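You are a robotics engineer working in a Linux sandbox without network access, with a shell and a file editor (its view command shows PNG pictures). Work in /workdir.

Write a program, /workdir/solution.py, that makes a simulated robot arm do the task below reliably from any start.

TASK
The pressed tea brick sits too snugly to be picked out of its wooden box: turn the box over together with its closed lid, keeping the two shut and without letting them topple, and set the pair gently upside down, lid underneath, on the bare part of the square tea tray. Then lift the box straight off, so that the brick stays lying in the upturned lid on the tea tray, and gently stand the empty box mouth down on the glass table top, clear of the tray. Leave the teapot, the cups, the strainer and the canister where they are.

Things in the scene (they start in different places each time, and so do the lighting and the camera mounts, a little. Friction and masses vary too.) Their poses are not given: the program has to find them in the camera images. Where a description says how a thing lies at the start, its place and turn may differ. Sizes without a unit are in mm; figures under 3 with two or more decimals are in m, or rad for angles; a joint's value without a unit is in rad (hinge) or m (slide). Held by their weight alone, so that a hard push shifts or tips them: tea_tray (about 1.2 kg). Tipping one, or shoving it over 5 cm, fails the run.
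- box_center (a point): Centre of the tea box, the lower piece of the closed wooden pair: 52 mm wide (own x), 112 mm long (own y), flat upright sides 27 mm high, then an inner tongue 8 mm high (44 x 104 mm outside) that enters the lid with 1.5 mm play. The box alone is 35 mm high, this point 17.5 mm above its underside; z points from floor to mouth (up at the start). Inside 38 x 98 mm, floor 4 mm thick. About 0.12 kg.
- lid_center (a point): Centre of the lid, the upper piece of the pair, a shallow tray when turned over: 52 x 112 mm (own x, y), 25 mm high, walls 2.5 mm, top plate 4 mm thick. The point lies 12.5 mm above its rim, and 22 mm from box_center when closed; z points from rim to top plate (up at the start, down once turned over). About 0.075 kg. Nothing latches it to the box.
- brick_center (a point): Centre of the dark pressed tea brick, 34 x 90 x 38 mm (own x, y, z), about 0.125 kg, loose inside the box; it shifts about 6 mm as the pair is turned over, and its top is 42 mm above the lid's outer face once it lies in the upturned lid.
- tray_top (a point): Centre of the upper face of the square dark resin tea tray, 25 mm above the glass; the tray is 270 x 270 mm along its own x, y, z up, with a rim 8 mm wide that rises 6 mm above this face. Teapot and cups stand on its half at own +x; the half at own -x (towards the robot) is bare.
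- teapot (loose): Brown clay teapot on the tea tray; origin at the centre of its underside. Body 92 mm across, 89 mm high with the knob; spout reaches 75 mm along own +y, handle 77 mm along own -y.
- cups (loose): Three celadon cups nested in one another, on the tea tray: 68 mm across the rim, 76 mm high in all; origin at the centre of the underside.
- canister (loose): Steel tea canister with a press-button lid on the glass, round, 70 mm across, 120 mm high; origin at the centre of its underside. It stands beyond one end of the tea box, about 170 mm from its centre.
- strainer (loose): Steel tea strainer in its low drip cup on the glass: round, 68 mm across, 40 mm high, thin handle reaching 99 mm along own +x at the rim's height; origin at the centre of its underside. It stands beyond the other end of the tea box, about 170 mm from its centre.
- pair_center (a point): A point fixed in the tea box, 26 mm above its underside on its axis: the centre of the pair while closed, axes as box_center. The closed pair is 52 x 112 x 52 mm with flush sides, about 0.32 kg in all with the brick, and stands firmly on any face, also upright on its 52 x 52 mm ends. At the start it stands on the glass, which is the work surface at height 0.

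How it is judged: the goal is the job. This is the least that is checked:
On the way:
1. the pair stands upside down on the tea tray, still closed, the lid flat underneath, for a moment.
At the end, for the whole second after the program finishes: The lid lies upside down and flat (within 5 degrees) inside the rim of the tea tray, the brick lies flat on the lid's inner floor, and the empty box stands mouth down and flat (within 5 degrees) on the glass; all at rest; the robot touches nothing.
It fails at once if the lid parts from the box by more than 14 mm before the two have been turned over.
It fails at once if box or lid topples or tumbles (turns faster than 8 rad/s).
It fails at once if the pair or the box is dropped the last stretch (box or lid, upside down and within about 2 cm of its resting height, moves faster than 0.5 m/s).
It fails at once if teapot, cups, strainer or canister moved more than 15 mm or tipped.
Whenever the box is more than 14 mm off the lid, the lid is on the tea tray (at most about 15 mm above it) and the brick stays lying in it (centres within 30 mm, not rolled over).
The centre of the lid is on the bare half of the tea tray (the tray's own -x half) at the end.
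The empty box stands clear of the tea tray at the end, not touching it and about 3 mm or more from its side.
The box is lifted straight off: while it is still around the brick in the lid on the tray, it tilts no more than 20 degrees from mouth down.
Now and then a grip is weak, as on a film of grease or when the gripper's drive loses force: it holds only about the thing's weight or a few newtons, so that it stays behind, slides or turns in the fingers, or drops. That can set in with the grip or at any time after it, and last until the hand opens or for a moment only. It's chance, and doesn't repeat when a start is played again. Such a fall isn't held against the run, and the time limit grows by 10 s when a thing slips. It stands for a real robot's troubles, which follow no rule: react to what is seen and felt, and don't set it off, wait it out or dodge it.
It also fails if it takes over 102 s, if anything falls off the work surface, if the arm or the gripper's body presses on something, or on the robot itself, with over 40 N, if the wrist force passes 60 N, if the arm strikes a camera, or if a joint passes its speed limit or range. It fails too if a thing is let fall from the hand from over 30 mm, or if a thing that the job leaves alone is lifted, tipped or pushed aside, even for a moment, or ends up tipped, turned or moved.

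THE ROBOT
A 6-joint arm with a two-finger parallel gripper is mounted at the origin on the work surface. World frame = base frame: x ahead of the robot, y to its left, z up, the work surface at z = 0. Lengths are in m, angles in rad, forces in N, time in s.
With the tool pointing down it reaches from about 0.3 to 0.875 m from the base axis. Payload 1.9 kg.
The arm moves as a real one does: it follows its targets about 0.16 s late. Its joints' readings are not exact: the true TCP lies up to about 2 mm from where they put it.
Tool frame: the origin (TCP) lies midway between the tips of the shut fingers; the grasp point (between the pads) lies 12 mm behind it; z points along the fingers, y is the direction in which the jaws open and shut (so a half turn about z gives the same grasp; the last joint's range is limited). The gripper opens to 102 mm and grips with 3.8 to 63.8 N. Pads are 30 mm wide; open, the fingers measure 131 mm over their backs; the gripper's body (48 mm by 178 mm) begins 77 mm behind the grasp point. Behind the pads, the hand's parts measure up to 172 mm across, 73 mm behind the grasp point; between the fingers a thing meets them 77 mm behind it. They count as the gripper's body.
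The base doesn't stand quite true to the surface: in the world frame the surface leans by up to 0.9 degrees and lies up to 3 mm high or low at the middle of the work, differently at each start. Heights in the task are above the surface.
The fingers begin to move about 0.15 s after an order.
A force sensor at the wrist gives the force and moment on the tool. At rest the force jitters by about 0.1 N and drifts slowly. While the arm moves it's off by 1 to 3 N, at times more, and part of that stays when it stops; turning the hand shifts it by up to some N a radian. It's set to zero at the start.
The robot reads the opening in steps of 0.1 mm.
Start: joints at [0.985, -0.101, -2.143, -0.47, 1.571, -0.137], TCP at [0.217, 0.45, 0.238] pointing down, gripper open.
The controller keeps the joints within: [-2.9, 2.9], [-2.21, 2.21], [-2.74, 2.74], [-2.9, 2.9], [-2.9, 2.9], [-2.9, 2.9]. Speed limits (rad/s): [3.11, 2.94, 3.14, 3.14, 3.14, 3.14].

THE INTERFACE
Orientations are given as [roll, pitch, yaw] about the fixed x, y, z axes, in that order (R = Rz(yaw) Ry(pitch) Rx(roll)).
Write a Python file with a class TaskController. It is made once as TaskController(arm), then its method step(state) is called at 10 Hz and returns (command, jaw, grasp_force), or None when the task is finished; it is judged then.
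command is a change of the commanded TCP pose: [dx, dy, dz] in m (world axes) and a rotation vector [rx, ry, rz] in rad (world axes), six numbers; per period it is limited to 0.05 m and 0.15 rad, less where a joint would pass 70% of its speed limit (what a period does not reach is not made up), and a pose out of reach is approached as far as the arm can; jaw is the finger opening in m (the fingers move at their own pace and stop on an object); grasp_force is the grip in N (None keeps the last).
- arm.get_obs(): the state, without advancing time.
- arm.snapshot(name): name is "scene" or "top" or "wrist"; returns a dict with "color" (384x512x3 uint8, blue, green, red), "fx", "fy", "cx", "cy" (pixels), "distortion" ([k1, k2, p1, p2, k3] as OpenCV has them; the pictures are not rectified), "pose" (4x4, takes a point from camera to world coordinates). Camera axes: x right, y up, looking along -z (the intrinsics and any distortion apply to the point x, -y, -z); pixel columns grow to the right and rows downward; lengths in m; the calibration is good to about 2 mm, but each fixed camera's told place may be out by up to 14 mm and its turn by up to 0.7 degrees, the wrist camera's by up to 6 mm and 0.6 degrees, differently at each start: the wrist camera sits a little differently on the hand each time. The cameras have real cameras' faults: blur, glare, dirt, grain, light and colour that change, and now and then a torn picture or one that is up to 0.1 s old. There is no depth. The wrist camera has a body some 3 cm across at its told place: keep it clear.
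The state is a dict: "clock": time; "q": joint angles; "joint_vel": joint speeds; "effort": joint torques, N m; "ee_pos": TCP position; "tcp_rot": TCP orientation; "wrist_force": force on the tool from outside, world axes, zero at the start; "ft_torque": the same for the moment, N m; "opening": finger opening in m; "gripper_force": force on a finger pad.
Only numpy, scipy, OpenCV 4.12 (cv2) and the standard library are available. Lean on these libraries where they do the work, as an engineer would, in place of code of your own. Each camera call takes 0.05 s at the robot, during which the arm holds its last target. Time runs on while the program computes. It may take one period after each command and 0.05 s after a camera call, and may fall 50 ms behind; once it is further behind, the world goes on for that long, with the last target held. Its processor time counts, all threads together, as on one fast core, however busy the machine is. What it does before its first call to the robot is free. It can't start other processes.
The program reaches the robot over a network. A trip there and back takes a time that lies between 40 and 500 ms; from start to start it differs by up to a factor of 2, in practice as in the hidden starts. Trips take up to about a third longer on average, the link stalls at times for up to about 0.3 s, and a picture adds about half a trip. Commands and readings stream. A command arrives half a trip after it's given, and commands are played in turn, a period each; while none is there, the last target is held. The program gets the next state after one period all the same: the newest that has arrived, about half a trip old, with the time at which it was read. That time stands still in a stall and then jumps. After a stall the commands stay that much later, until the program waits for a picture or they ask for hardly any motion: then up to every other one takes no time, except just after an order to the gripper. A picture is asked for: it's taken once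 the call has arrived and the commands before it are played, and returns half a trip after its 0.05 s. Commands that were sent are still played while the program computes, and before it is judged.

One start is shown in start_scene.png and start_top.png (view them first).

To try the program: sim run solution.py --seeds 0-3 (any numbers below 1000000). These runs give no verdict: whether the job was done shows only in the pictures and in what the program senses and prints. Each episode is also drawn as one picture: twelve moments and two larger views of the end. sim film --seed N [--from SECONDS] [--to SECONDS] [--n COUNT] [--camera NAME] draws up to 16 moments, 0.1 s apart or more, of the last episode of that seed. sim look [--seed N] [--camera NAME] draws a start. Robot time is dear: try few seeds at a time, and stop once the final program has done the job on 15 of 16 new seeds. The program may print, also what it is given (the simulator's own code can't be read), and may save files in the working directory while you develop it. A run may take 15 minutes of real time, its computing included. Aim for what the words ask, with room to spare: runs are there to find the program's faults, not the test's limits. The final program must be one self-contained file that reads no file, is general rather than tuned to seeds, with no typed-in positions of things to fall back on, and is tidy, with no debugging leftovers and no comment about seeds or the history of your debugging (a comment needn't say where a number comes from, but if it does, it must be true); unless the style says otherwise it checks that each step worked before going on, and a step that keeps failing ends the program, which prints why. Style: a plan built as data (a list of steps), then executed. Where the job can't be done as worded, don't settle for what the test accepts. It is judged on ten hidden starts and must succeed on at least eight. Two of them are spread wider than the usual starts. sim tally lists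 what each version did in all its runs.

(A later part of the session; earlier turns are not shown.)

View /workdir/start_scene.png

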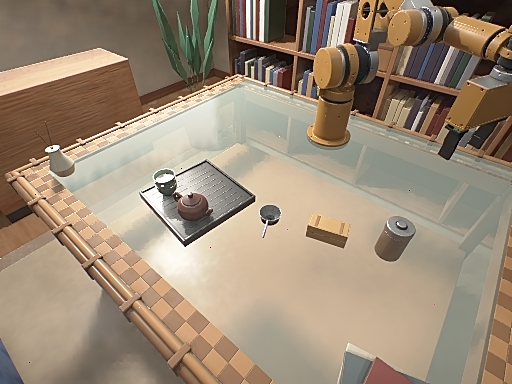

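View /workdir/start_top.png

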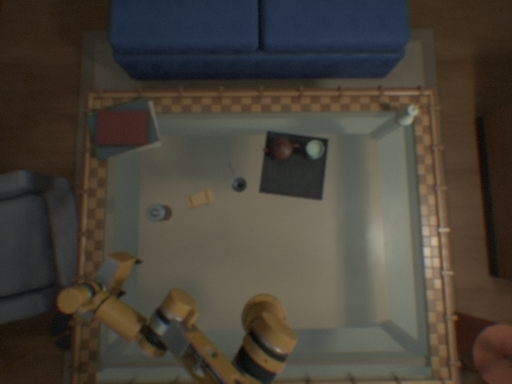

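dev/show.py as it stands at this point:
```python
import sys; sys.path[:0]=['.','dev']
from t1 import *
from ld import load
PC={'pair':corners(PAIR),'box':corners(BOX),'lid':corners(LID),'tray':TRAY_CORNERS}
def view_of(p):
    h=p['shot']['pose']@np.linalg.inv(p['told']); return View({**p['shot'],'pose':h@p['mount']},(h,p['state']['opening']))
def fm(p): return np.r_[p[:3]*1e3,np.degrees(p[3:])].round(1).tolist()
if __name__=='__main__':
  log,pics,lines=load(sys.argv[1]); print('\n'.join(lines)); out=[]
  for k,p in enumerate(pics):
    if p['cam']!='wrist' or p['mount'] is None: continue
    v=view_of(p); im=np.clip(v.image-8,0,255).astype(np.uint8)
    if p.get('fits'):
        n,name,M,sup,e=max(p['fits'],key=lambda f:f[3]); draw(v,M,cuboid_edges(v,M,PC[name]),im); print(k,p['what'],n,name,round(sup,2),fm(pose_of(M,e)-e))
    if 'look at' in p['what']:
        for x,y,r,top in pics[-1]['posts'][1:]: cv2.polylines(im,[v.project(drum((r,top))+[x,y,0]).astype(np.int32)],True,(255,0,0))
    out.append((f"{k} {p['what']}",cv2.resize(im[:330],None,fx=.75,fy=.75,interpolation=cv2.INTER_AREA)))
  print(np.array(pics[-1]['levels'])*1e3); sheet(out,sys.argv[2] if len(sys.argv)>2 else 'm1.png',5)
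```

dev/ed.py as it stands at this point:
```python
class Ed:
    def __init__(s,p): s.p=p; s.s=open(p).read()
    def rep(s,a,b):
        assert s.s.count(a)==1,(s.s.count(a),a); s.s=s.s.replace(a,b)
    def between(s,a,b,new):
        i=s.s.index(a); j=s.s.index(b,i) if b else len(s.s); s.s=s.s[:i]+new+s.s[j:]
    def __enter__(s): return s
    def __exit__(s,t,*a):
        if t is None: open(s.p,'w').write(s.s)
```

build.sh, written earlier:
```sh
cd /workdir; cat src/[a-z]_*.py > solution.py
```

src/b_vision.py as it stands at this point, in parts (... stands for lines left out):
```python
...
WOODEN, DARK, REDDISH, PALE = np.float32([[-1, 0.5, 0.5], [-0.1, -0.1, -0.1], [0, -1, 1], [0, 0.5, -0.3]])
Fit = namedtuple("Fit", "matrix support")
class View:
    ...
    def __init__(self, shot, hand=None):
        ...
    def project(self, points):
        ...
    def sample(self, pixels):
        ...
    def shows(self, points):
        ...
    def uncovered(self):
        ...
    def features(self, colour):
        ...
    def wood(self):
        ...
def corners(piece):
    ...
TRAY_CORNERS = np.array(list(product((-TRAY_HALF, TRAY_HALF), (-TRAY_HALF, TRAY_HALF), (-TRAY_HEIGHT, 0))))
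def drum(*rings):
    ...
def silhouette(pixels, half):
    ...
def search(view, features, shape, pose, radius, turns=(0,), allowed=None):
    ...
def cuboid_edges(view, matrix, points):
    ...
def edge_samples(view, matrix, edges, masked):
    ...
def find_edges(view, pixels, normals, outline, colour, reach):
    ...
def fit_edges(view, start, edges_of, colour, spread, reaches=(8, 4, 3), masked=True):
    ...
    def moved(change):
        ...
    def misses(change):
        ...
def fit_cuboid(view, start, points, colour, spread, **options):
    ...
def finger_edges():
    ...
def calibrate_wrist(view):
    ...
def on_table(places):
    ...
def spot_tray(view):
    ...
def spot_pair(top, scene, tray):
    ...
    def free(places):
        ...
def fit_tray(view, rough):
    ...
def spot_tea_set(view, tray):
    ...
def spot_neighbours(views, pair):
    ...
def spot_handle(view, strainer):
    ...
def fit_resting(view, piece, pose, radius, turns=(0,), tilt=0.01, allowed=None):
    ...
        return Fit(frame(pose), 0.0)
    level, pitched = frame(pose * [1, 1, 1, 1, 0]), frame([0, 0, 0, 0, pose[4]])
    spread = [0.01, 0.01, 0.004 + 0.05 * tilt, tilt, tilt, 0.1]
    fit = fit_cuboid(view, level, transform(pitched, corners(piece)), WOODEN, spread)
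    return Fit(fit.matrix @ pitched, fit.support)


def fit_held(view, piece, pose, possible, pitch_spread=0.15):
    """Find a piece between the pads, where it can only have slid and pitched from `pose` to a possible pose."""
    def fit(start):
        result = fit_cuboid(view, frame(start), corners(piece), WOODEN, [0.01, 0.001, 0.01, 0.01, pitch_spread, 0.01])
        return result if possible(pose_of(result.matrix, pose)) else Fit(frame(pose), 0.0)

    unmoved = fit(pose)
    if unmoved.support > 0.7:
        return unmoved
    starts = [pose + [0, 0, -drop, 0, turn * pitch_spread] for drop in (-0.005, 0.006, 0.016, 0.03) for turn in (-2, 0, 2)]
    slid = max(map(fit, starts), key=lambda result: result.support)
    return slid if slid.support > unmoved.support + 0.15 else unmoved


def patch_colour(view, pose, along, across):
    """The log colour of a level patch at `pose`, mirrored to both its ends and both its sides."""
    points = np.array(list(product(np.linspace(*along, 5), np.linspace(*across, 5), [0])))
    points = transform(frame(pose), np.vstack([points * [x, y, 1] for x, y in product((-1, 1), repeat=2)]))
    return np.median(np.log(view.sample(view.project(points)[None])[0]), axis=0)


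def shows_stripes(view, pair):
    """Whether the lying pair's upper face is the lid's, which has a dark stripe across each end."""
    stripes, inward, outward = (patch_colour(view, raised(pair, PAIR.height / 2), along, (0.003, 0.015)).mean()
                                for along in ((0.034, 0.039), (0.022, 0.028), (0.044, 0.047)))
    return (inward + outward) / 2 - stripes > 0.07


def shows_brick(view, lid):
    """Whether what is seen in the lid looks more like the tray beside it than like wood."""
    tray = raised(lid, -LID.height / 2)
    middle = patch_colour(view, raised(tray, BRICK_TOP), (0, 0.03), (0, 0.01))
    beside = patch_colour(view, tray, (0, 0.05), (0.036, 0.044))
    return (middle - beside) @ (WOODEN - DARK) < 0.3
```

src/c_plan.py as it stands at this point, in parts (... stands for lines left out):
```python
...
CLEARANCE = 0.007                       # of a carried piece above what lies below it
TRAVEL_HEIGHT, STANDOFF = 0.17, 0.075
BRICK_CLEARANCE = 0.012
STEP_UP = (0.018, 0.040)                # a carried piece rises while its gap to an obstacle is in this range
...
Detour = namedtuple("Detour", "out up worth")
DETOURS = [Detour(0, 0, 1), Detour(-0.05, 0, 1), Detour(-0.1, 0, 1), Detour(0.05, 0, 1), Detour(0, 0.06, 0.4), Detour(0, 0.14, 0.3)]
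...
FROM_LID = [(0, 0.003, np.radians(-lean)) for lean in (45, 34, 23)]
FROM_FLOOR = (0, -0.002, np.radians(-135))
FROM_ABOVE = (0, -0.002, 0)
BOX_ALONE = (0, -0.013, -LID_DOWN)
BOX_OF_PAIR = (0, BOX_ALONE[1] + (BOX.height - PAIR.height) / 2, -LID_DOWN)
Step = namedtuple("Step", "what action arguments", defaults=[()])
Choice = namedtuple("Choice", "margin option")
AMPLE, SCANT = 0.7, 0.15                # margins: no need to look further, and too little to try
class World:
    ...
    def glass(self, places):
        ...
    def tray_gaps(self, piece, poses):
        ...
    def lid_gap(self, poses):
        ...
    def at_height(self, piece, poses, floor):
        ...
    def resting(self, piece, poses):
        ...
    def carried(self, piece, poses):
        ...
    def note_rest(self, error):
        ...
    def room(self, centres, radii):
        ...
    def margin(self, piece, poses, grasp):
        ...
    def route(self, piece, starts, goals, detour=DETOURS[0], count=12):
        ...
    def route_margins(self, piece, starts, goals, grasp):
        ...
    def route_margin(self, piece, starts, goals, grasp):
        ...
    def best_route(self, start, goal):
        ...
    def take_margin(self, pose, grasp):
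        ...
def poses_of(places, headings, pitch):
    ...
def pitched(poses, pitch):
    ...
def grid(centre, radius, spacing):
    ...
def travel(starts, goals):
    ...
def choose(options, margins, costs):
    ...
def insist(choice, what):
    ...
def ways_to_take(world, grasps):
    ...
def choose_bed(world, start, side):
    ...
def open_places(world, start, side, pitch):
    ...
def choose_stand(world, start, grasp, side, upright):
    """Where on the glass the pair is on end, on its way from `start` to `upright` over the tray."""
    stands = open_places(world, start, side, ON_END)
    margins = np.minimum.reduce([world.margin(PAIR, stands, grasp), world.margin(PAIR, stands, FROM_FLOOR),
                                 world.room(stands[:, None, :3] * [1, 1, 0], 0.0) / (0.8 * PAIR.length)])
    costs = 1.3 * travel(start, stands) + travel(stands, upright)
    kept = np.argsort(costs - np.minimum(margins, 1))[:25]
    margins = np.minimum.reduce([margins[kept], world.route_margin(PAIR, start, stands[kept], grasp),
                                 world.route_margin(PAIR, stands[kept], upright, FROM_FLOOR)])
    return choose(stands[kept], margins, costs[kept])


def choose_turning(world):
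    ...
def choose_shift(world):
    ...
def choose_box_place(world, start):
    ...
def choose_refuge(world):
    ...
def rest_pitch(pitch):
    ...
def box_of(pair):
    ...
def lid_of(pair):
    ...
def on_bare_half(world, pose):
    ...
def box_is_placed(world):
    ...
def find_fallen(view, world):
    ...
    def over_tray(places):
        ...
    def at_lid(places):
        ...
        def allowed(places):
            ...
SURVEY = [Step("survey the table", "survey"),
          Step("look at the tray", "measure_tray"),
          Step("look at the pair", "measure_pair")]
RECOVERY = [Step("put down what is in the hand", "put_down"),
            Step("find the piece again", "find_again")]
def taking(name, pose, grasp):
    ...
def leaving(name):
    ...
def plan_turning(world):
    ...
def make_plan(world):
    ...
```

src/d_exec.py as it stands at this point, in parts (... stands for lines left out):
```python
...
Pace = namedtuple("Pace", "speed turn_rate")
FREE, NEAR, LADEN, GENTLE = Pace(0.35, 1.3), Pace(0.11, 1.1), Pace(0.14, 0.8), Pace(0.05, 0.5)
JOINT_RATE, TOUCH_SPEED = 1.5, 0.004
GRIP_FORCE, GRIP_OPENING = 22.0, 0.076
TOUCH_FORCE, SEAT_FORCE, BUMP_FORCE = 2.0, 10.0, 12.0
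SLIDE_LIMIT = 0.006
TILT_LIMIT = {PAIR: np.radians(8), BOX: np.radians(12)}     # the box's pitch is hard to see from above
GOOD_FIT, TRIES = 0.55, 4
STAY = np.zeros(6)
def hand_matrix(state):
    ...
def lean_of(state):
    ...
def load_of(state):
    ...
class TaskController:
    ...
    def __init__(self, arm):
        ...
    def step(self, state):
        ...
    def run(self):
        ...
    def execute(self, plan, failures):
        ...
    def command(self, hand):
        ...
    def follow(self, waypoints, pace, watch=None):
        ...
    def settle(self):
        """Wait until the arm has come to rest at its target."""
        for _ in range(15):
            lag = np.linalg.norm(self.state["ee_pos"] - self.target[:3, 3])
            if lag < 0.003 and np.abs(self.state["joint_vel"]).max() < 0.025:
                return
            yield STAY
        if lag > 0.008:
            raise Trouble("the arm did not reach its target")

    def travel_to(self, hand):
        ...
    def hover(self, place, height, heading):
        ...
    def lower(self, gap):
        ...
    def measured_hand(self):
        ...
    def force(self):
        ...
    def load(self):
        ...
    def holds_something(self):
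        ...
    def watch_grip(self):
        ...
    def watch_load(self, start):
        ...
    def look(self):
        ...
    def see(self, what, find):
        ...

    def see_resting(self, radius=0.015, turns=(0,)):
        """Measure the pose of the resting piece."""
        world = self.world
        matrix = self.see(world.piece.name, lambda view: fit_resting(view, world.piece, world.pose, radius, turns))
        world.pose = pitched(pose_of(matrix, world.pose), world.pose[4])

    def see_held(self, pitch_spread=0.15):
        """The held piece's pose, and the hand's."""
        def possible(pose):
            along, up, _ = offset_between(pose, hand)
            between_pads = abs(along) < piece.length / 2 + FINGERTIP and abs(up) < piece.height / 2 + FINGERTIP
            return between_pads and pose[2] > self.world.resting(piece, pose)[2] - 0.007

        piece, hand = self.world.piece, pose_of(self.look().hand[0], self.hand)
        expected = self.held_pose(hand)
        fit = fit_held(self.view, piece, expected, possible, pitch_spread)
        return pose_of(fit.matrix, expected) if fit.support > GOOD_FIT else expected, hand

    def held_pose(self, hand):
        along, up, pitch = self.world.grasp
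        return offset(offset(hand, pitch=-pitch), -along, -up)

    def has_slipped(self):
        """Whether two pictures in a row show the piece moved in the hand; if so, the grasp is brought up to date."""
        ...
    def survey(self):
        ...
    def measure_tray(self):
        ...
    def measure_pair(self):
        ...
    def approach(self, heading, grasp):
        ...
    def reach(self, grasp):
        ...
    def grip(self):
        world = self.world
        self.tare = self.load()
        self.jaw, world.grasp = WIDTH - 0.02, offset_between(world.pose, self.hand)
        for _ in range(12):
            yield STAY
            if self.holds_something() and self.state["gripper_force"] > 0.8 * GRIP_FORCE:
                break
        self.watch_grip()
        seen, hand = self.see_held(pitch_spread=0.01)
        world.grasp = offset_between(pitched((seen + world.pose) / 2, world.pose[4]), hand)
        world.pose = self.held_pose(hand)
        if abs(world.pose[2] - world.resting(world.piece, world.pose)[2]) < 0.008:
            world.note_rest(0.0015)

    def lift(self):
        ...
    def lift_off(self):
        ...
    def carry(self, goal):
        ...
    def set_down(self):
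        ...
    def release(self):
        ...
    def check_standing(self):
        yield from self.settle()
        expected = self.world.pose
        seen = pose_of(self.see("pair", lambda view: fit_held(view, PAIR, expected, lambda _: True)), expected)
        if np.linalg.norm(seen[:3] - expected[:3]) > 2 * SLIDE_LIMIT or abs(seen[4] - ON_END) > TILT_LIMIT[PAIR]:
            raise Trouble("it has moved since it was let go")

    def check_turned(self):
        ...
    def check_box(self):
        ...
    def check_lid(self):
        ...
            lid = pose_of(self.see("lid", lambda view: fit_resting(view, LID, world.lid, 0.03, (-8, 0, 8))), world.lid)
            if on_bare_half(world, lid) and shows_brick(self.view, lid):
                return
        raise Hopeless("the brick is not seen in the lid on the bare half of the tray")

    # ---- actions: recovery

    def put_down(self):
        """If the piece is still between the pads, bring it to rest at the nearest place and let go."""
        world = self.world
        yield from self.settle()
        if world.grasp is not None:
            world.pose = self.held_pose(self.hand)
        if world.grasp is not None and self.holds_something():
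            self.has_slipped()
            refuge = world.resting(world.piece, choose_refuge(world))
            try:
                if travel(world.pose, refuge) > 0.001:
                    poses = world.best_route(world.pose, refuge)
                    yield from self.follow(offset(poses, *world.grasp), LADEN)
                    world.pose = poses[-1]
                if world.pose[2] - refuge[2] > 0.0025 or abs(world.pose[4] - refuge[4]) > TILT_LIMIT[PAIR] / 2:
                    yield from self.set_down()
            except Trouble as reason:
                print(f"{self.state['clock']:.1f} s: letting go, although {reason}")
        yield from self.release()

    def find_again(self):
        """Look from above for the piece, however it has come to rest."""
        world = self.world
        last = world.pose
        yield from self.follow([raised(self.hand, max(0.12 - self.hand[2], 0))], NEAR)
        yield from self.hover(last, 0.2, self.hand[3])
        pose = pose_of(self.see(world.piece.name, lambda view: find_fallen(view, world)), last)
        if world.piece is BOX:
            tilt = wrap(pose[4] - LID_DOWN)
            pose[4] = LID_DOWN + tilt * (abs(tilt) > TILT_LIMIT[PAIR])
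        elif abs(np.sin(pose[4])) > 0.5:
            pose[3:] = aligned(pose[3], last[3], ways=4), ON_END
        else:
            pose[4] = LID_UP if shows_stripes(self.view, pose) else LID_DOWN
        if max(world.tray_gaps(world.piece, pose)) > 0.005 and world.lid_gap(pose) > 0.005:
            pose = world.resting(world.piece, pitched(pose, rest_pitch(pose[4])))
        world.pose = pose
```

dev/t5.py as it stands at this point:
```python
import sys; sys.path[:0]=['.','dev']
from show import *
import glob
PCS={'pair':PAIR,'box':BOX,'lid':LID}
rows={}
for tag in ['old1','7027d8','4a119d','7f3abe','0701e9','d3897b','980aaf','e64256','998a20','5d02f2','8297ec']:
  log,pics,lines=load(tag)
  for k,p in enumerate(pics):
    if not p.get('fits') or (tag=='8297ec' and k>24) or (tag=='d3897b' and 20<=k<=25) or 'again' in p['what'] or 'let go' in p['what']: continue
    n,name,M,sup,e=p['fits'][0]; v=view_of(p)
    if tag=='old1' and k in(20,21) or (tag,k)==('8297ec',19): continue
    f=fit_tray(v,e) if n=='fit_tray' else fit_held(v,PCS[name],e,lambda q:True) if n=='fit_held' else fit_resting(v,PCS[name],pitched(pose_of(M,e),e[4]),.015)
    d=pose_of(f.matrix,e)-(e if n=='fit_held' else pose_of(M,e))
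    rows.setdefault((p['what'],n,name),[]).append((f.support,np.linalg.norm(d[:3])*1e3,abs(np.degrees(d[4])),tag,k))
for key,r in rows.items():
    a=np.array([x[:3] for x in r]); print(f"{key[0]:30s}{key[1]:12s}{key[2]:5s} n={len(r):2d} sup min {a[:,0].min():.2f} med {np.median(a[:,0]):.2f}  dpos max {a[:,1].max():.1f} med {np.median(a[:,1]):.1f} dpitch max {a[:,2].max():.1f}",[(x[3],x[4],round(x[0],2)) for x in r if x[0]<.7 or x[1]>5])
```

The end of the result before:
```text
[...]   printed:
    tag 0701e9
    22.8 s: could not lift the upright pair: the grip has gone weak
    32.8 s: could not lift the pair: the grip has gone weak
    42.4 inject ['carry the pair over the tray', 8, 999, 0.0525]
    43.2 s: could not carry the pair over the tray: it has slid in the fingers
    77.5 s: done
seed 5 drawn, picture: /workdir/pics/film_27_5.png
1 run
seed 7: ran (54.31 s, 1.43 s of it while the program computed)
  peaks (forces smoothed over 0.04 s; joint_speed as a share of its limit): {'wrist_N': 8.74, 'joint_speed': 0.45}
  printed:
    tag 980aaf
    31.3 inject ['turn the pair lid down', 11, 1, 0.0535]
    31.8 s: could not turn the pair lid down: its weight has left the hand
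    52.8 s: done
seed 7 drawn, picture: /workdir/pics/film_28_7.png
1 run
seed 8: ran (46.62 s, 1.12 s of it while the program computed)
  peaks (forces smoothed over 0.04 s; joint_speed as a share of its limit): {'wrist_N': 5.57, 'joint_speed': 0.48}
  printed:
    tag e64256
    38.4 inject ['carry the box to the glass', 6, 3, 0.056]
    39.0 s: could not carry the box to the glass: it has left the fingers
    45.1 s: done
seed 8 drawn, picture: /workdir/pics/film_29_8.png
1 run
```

```bash
cd /workdir; cat > dev/part.py <<'E'
import sys; sys.path[:0]=['.','dev']
from show import *
out=[]
for tag in sys.argv[1:]:
  log,pics,lines=load(tag); print(tag)
  for i,l in enumerate(lines):
    if any('False' in x for x in lines[max(0,i-3):i+1]): print('  ',l)
  for k,p in enumerate(pics):
    if not p.get('fits') or not any(w in q['what'] for q in pics[k:k+2] for w in('put down','again')): continue
    v=view_of(p); im=np.clip(v.image-8,0,255).astype(np.uint8)
    n,name,M,sup,e=max(p['fits'],key=lambda f:f[3]); draw(v,M,cuboid_edges(v,M,PC[name]),im); print('     ',k,p['what'][:20],n,name,round(sup,2),fm(pose_of(M,e)),fm(pose_of(M,e)-e))
    out.append((f"{tag[:3]} {k} {p['what']}",cv2.resize(im[:330],None,fx=.75,fy=.75,interpolation=cv2.INTER_AREA)))
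sheet(out,'m1.png',5)
E
python3 dev/part.py 4a119d 0701e9 980aaf e64256; sim film --seed 3 --from 13.6 --to 18.4 --n 16; sim film --seed 8 --from 38.3 --to 39.4 --n 8
```

View /workdir/m1.png

```text
4a119d
    14.2 turn the pair on end               False [678.8, 124.8, 23.9, 90.5, 0.0] Fz 0.5
    18.1 put down what is in the hand       True [596.2, 103.8, 66.2, 95.2, 47.6] Fz 0.2
    20.3 find the piece again               True [600.1, 98.6, 23.2, 94.7, 0.0] Fz -0.4
    22.2 move up to the pair                True [599.9, 96.2, 25.4, 95.1, 0.0] Fz -0.5
      6 grip the pair fit_held pair 0.98 [678.5, 124.7, 24.6, 90.6, 0.1] [-0.3, -0.6, 0.9, 0.1, 0.2]
      7 put down what is in  fit_held pair 0.62 [597.2, 97.6, 64.2, 95.0, 43.0] [1.0, -6.3, -2.0, -0.2, -4.6]
      8 put down what is in  fit_held pair 0.6 [597.1, 98.0, 66.3, 95.0, 43.4] [0.9, -5.8, 0.1, -0.2, -4.1]
      9 find the piece again fit_resting pair 1.0 [600.1, 98.6, 27.0, 94.7, 3.7] [4.0, -5.3, 3.7, -0.5, 3.7]
0701e9
    22.8 lift the upright pair              False [400.8, 0.3, 55.2, 90.0, 90.0] Fz -1.8
    25.5 put down what is in the hand       True [402.2, 0.1, 57.3, 89.8, 90.0] Fz -0.2
    28.1 find the piece again               True [401.0, -2.3, 55.6, 89.4, 90.0] Fz 0.2
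    30.2 move up to the pair                True [400.3, 1.1, 52.2, 90.2, 90.0] Fz -0.0
    32.8 lift the pair                      False [400.7, 0.6, 53.1, 90.2, 90.0] Fz 0.1
    33.4 put down what is in the hand       True [400.7, 0.6, 53.1, 90.2, 90.0] Fz 0.1
    36.1 find the piece again               True [400.9, -2.2, 55.1, 89.4, 90.0] Fz -0.2
    38.3 move up to the pair                True [400.2, 0.5, 52.5, 90.1, 90.0] Fz -0.1
    43.2 carry the pair over the tray       False [395.5, -62.2, 54.3, 87.4, 90.0] Fz 0.1
    44.5 put down what is in the hand       True [395.2, -62.3, 54.4, 87.8, 90.0] Fz -0.3
    46.8 find the piece again               True [396.3, -63.9, 54.4, 85.6, 90.0] Fz 0.0
    48.9 move up to the pair                True [395.2, -65.4, 54.0, 87.5, 90.0] Fz -0.1
      10 grip the upright pai fit_held pair 1.0 [400.7, 0.9, 54.4, 90.1, 89.4] [-0.1, 0.9, -2.2, 0.2, -0.5]
      11 put down what is in  fit_held pair 0.99 [400.8, 2.9, 58.4, 89.8, 87.2] [0.0, 2.8, -2.9, -0.2, -2.8]
      12 put down what is in  fit_held pair 0.98 [402.1, 2.8, 54.3, 89.7, 87.4] [-0.1, 2.7, -2.9, -0.2, -2.6]
      13 find the piece again fit_resting pair 0.89 [401.0, -2.3, 50.7, -0.6, 89.2] [-1.2, -2.4, -4.9, -90.5, -0.8]
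      15 grip the pair fit_held pair 0.99 [400.5, 0.1, 54.1, 90.2, 89.8] [-0.2, -1.3, 1.2, 0.0, -0.1]
      16 put down what is in  fit_held pair 0.98 [400.6, 0.1, 54.1, 90.2, 89.8] [-0.1, -0.5, 1.0, 0.0, -0.2]
      17 find the piece again fit_resting pair 0.99 [400.9, -2.2, 51.6, -0.6, 89.8] [0.1, -2.8, -3.4, -90.8, -0.2]
      21 carry the pair over  fit_held pair 0.79 [395.5, -62.2, 54.3, 87.4, 86.8] [0.7, 9.9, -37.6, -0.4, -3.1]
      22 put down what is in  fit_held pair 0.85 [395.1, -62.3, 52.1, 87.3, 89.4] [-0.2, 0.0, -2.3, -0.5, -0.6]
      23 find the piece again fit_resting pair 0.82 [396.3, -63.9, 60.8, -4.4, 91.5] [1.1, -1.6, 6.4, -92.2, 1.5]
980aaf
    31.8 turn the pair lid down             False [469.4, -314.3, 86.1, -83.6, 89.9] Fz 0.2
    36.5 put down what is in the hand       True [470.1, -314.3, 47.2, -83.6, 180.0] Fz -0.2
    38.6 find the piece again               True [470.0, -316.2, 47.7, -83.5, 180.0] Fz 0.2
    40.2 move up to the turned pair         True [470.3, -316.4, 48.5, -83.4, 180.0] Fz 0.1
      12 carry the pair over  fit_held pair 0.76 [470.1, -317.3, 86.1, -83.1, 88.9] [0.7, -3.1, 0.0, 0.5, -1.0]
      13 put down what is in  fit_held pair 0.75 [469.5, -314.4, 62.4, -83.6, 166.7] [0.6, 0.5, -19.4, 0.1, 19.6]
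      14 put down what is in  fit_held pair 0.75 [469.6, -314.3, 62.2, -83.6, 166.8] [0.6, 0.6, -19.4, 0.1, 19.6]
      15 put down what is in  fit_held pair 0.99 [470.9, -316.0, 46.6, -83.7, 178.2] [0.8, -1.6, -0.6, -0.1, -1.7]
      16 find the piece again fit_resting pair 1.0 [470.0, -316.2, 48.0, -83.5, -0.6] [-0.1, -1.8, 0.3, 0.1, -0.6]
e64256
    39.0 carry the box to the glass         False [530.6, 198.2, 95.8, 87.9, 180.0] Fz 0.3
    40.0 put down what is in the hand       True [439.8, 205.1, 57.0, 88.0, 180.0] Fz -0.1
    42.1 find the piece again               True [368.7, 221.9, 17.3, 83.6, 180.0] Fz -0.0
    43.5 check the box                      True [369.8, 222.1, 11.9, 83.1, 180.0] Fz -0.3
      17 lift the box off the fit_held box 0.94 [530.2, 198.6, 95.2, 87.7, 177.9] [-0.4, 0.5, -0.6, -0.2, -2.1]
      18 find the piece again fit_resting box 0.98 [368.7, 221.9, 4.8, 83.6, 181.9] [-71.1, 16.7, -12.5, -4.4, 1.9]
picture: /workdir/pics/part_0_3.png
picture: /workdir/pics/part_1_8.png
```

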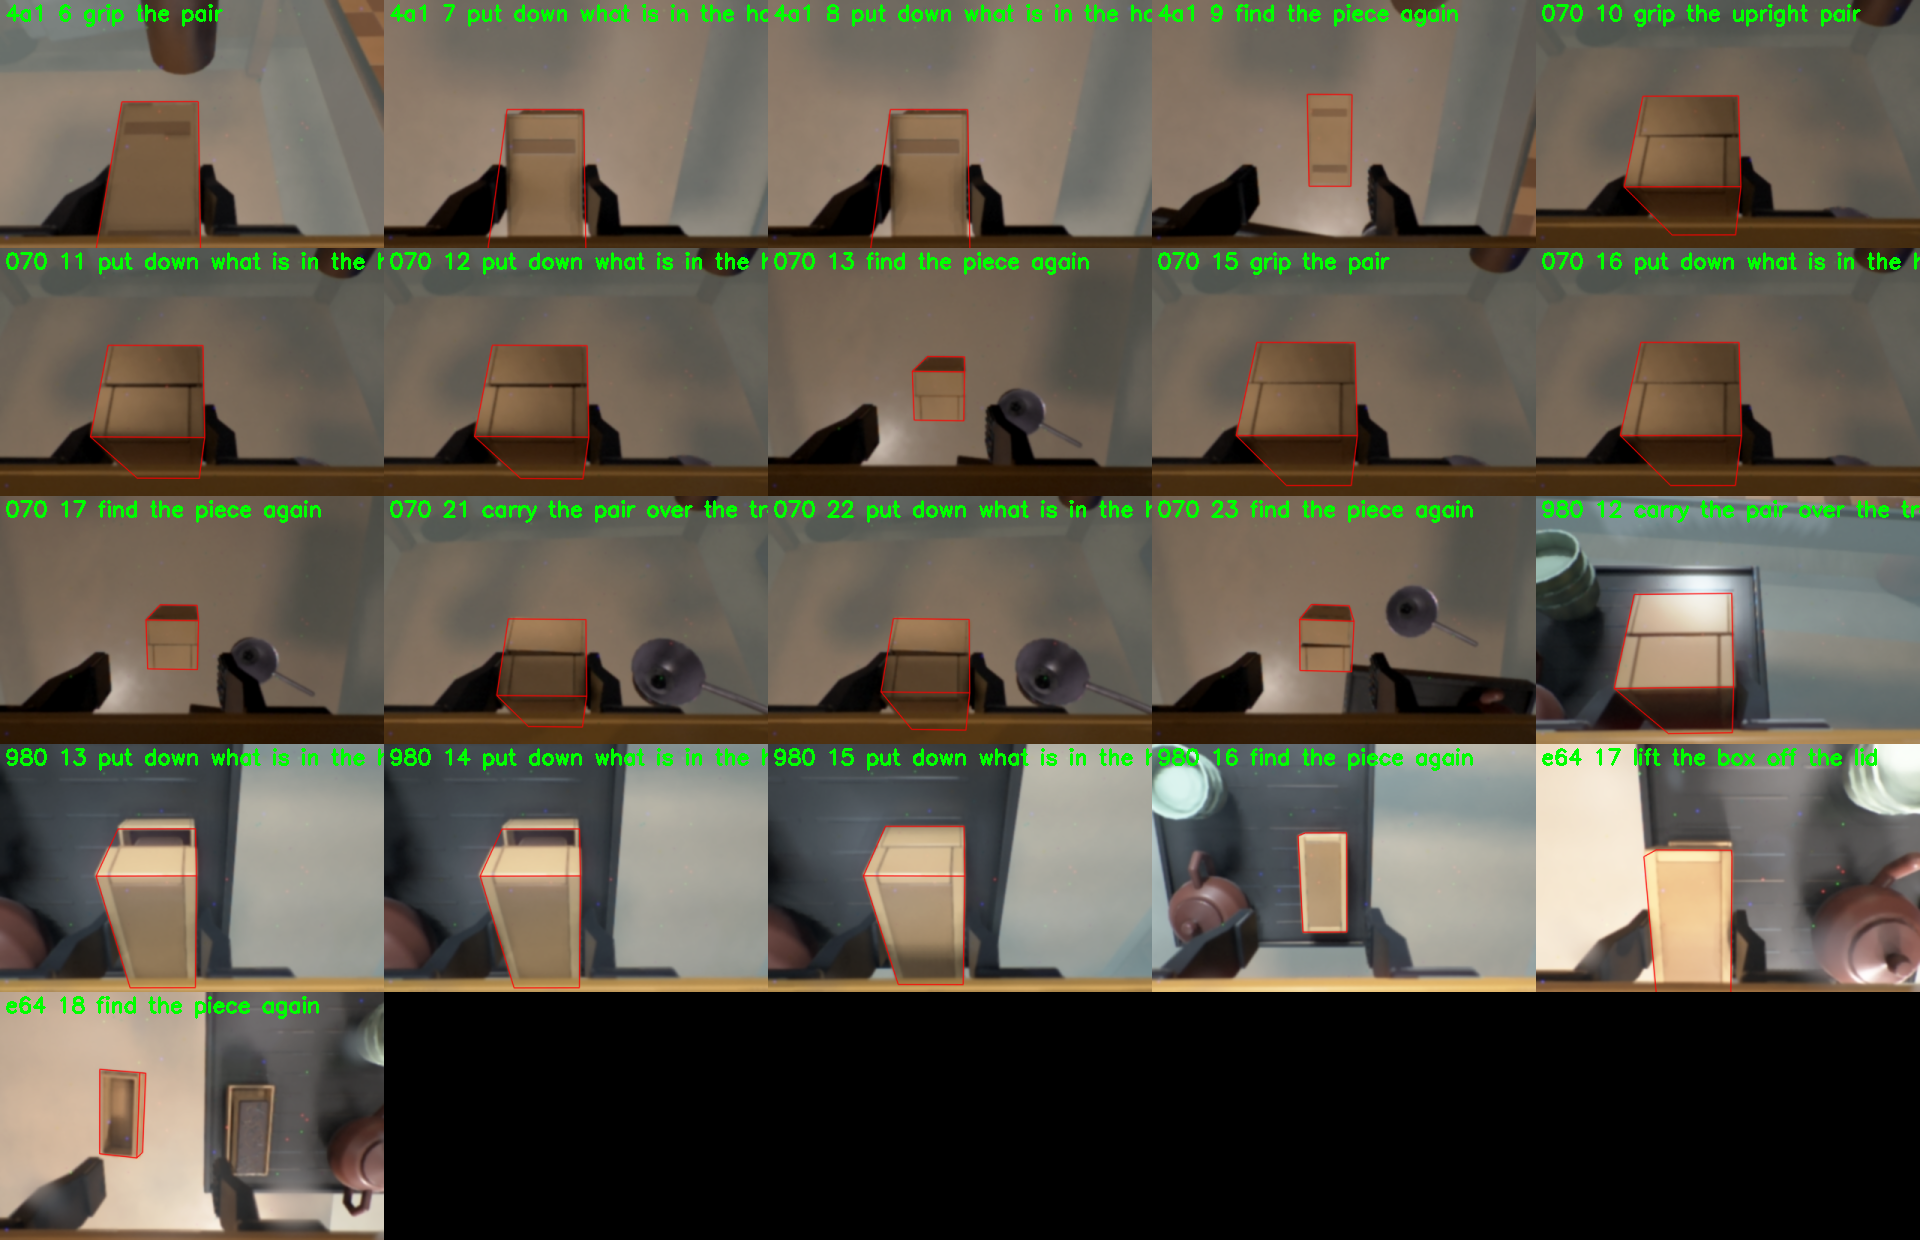

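```bash
cd /workdir; python3 - <<'E'
import sys; sys.path.insert(0,'dev')
from ed import Ed
with Ed('src/b_vision.py') as e:
    e.between("def fit_held","def patch_colour",'''def fit_held(view, piece, pose, resting, pitch_spread=0.15):
    """Find a piece between the pads, where it can only have slid and pitched from `pose`.

    `resting` gives a pose at the height at which the piece would touch the ground.
    """
    def fit(start):
        result = fit_cuboid(view, frame(start), corners(piece), WOODEN, [0.01, 0.001, 0.01, 0.01, pitch_spread, 0.01])
        pads = np.abs(np.linalg.solve(result.matrix, view.hand[0][:, 3])[:3])
        possible = (pads < np.array([piece.length, WIDTH, piece.height]) / 2 + FINGERTIP).all() \\
            and result.matrix[2, 3] > resting(pose_of(result.matrix, pose))[2] - 0.007
        return result if possible else Fit(frame(pose), 0.0)

    def between_pads(places):
        return np.abs((places - pose[:2]) @ direction(pose[3] + np.pi / 2)) < 0.002

    unmoved = fit(pose)
    if unmoved.support > 0.75:
        return unmoved
    starts = [raised(pose, -drop) for drop in (-0.005, 0.006, 0.016, 0.03)]
    starts += [resting(offset(pose, pitch=turn * pitch_spread)) for turn in np.linspace(-6, 6, 9)]
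    slid = max((fit(search(view, view.wood, corners(piece), start, 0.02, allowed=between_pads)[1]) for start in starts),
               key=lambda result: result.support)
    return slid if slid.support > unmoved.support + 0.15 else unmoved


''')
    e.rep("def shows_brick",'''def shows_hollow(view, box):
    """Whether the lying box's upper face has the steps of light and shade of its inside, not its smooth floor."""
    points = np.array(list(product(np.linspace(-0.044, 0.044, 45), np.linspace(-0.015, 0.015, 16), [0])))
    patch = np.log(view.sample(view.project(transform(frame(raised(box, BOX.height / 2)), points)).reshape(45, 16, 2)).mean(-1))
    return np.percentile(np.hypot(*np.gradient(patch)), 90)


def shows_brick''')
with Ed('src/c_plan.py') as e:
    e.rep('''    margins = np.minimum.reduce([world.margin(PAIR, stands, grasp), world.margin(PAIR, stands, FROM_FLOOR),
                                 world.room(stands[:, None, :3] * [1, 1, 0], 0.0) / (0.8 * PAIR.length)])''','''    swing = [world.margin(PAIR, stands, way) for way in np.linspace(grasp, FROM_FLOOR, 5)]
    margins = np.minimum.reduce([*swing, world.room(stands[:, None, :3] * [1, 1, 0], 0.0) / (0.8 * PAIR.length)])''')
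with Ed('src/d_exec.py') as e:
    e.between("    def see_held","    def held_pose",'''    def fit_held(self, view, expected, pitch_spread=0.15):
        return fit_held(view, self.world.piece, expected, partial(self.world.resting, self.world.piece), pitch_spread)

    def see_held(self, pitch_spread=0.15):
        """The held piece's pose, and the hand's."""
        hand = pose_of(self.look().hand[0], self.hand)
        expected = self.held_pose(hand)
        fit = self.fit_held(self.view, expected, pitch_spread)
        return pose_of(fit.matrix, expected) if fit.support > GOOD_FIT else expected, hand

''')
    e.rep("lambda view: fit_held(view, PAIR, expected, lambda _: True))","lambda view: self.fit_held(view, expected))")
    e.rep('''        if lag > 0.008:
''','''        self.target, self.hand = hand_matrix(self.state) @ HAND_TO_TOOL, self.measured_hand()
        if lag > 0.008:
''')
    e.rep('''        self.jaw, world.grasp = WIDTH - 0.02, offset_between(world.pose, self.hand)
        for _ in range(12):
''','''        world.grasp = offset_between(world.pose, self.hand)
        for spare in (0.012, 0.007, 0.004, 0.002, 0, -0.002):       # the pads meet the piece slowly
            self.jaw = WIDTH + spare
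            yield STAY
        self.jaw = WIDTH - 0.02
        for _ in range(12):
''')
    e.between("    def put_down","    def find_again",'''    def put_down(self):
        """If the piece is still between the pads, bring it to rest at the nearest place and let go."""
        for _ in range(2):
            try:
                yield from self.bring_to_rest()
                break
            except Trouble as reason:
                print(f"{self.state['clock']:.1f} s: while putting it down, {reason}")
        yield from self.release()

    def bring_to_rest(self):
        world = self.world
        yield from self.settle()
        if world.grasp is None:
            return
        world.pose = self.held_pose(self.hand)
        if not self.holds_something():
            return
        self.has_slipped()
        refuge = world.resting(world.piece, choose_refuge(world))
        if travel(world.pose, refuge) > 0.001:
            poses = world.best_route(world.pose, refuge)
            yield from self.follow(offset(poses, *world.grasp), LADEN)
            world.pose = poses[-1]
        if world.pose[2] - refuge[2] > 0.0025 or abs(world.pose[4] - refuge[4]) > TILT_LIMIT[PAIR] / 2:
            yield from self.set_down()

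''')
with Ed('dev/t5.py') as e: e.rep("lambda q:True","partial(World(tray=p['tray'],lid=p['lid'],levels=p['levels']).resting,PCS[name])")
E
sh dev/build.sh; cat > dev/t9.py <<'E'
import sys; sys.path[:0]=['.','dev']
from show import *
PCS={'pair':PAIR,'box':BOX,'lid':LID}; R=[]
for tag in ['old1','7027d8','4a119d','7f3abe','0701e9','d3897b','980aaf','e64256','998a20','5d02f2','8297ec']:
  log,pics,lines=load(tag)
  for k,p in enumerate(pics):
    if not p.get('fits') or (tag=='8297ec' and k>26): continue
    n,name,M,sup,e=max(p['fits'],key=lambda f:f[3]); w=p['what']
    if 'put down' in w:
        v=view_of(p); t=time.process_time(); f=fit_held(v,PCS[name],e,partial(World(tray=p['tray'],lid=p['lid'],levels=p['levels']).resting,PCS[name])); print(tag,k,name,round(f.support,2),fm(pose_of(f.matrix,e)),fm(pose_of(f.matrix,e)-e),round(time.process_time()-t,2))
    if 'check the box' in w or ('again' in w and name=='box'): R.append((round(float(shows_hollow(view_of(p),pitched(pose_of(M,e),LID_DOWN))),3),tag,k))
print(sorted(R))
E
python3 dev/t9.py; python3 dev/tplan.py 2 150 | tail -8 | cut -c1-200
```

```text
old1 20 box 0.94 [426.6, 22.9, 23.4, 89.0, 179.4] [-0.2, -0.9, -2.3, -0.1, -6.9] 0.02
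old1 21 box 0.89 [427.0, 22.3, 17.5, 88.9, 179.8] [-0.3, -1.8, -1.5, -0.1, -0.1] 0.02
7027d8 11 pair 0.96 [555.3, -144.4, 53.6, -104.6, 90.6] [0.4, 0.2, 0.2, 0.1, 0.6] 0.02
4a119d 7 pair 0.78 [596.8, 91.2, 34.9, 95.1, 12.5] [0.6, -12.6, -31.3, -0.0, -35.0] 0.39
4a119d 8 pair 0.76 [596.8, 91.3, 34.8, 95.1, 12.5] [0.6, -12.6, -31.4, -0.0, -35.1] 0.35
7f3abe 17 box 0.93 [522.1, 195.8, 61.4, -94.3, 180.0] [0.4, -1.9, 0.3, -0.2, -0.0] 0.01
0701e9 11 pair 0.99 [400.8, 2.9, 58.4, 89.8, 87.2] [0.0, 2.8, -2.9, -0.2, -2.8] 0.02
0701e9 12 pair 0.98 [402.1, 2.8, 54.3, 89.7, 87.4] [-0.1, 2.7, -2.9, -0.2, -2.6] 0.02
0701e9 16 pair 0.98 [400.6, 0.1, 54.1, 90.2, 89.8] [-0.1, -0.5, 1.0, 0.0, -0.2] 0.02
0701e9 22 pair 0.85 [395.1, -62.3, 52.1, 87.3, 89.4] [-0.2, 0.0, -2.3, -0.5, -0.6] 0.02
d3897b 21 box 0.8 [381.8, 200.6, 25.7, -102.4, 181.5] [0.5, -1.6, 22.1, -0.1, 15.5] 0.37
d3897b 22 box 0.91 [381.1, 196.1, 39.1, -102.0, 192.8] [-0.5, -6.6, 21.2, 0.3, 12.9] 0.36
d3897b 23 box 0.86 [381.1, 196.3, 35.5, -102.2, 191.7] [-0.5, -6.3, 21.1, 0.1, 11.7] 0.35
d3897b 24 box 0.86 [381.1, 196.3, 31.9, -102.2, 192.1] [-0.5, -6.4, 21.1, 0.1, 12.2] 0.36
d3897b 25 box 0.91 [381.6, 195.6, 31.6, -102.0, 194.8] [-0.7, -7.5, 22.6, 0.3, 14.7] 0.34
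980aaf 13 pair 0.72 [469.7, -315.7, 62.2, -83.7, 165.4] [0.8, -0.9, -19.6, -0.1, 18.2] 0.43
980aaf 14 pair 0.73 [469.8, -315.9, 62.0, -83.7, 165.2] [0.8, -1.0, -19.6, -0.1, 18.0] 0.4
980aaf 15 pair 0.99 [470.9, -316.0, 46.6, -83.7, 178.2] [0.8, -1.6, -0.6, -0.1, -1.7] 0.01
998a20 7 pair 0.97 [686.8, 145.8, 22.5, -101.1, -1.6] [0.4, 0.4, -0.4, -0.3, -1.6] 0.02
8297ec 18 box 0.94 [544.4, 188.3, 54.7, -96.5, 178.8] [0.1, -3.0, -1.0, -0.2, -1.2] 0.02
8297ec 19 box 0.94 [544.4, 188.3, 54.7, -96.5, 178.8] [0.1, -3.0, -1.0, -0.2, -1.2] 0.02
8297ec 26 box 0.94 [422.2, 231.3, 21.6, -95.8, 179.2] [0.1, -2.8, 21.7, -0.1, -0.7] 0.37
[(0.006, '5d02f2', 22), (0.006, '7f3abe', 18), (0.007, '8297ec', 20), (0.008, '7f3abe', 25), (0.008, '980aaf', 22), (0.009, '7027d8', 25), (0.01, '4a119d', 25), (0.01, '998a20', 26), (0.012, '0701e9', 35), (0.015, 'd3897b', 26), (0.015, 'd3897b', 27), (0.017, 'old1', 22), (0.024, 'old1', 23), (0.074, 'e64256', 19), (0.092, 'e64256', 18)]
[492.0, 324.0, 31.0, -12.0, 0.0] [632.0, -299.0, 26.0, 65.0, 0.0]  [('way to turn the pair over', 0.89), ('place for the box', 1.0)] [[512.0, -139.0, 56.0, 75.0, 90.0], [435.0, 377.0, 51.0, 88.0, 90.0
[578.0, -249.0, 31.0, -10.0, 0.0] [587.0, 281.0, 26.0, 84.0, 0.0]  [('way to turn the pair over', 1.0), ('place for the box', 1.0)] [[427.0, 241.0, 56.0, -61.0, 90.0], [512.0, -196.0, 51.0, -100.0, 90
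[514.0, 136.0, 31.0, -4.0, 0.0] [608.0, -347.0, 26.0, 112.0, 0.0]  [('way to turn the pair over', 0.81), ('place for the box', 1.0)] [[728.0, -267.0, 56.0, -110.0, 90.0], [437.0, 102.0, 51.0, -94.0, 9
[470.0, -249.0, 31.0, 8.0, 0.0] [487.0, 135.0, 26.0, 87.0, 0.0]  [('way to turn the pair over', 0.3), ('place for the box', 1.0)] [[567.0, 135.0, 56.0, -77.0, 90.0], [410.0, -297.0, 51.0, -92.0, 90.0]
[431.0, -267.0, 31.0, -0.0, 0.0] [536.0, 238.0, 26.0, 84.0, 0.0]  [('way to turn the pair over', 0.47), ('place for the box', 1.0)] [[416.0, 358.0, 56.0, -49.0, 90.0], [357.0, -307.0, 51.0, -90.0, 90.
[476.0, -155.0, 31.0, -6.0, 0.0] [631.0, 238.0, 26.0, 55.0, 0.0]  [('way to turn the pair over', 0.3), ('place for the box', 1.0)] [[671.0, 198.0, 56.0, 106.0, 90.0], [406.0, -188.0, 51.0, 84.0, 90.0]
[421.0, 262.0, 31.0, -6.0, 0.0] [506.0, -170.0, 26.0, 108.0, 0.0]  [('way to turn the pair over', 0.3), ('place for the box', 1.0)] [[586.0, -130.0, 56.0, 77.0, 90.0], [360.0, 309.0, 51.0, 94.0, 90.0]
0 0.6509900040533332 4.837172802000005 1 {'way to turn the pair over': [0.3, 0.57, 0.79, 0.9], 'place for the box': [0.52, 0.97, 1.0, 1.0], 'shift': [1.0, 1.0, 1.0, 1.0]}
```

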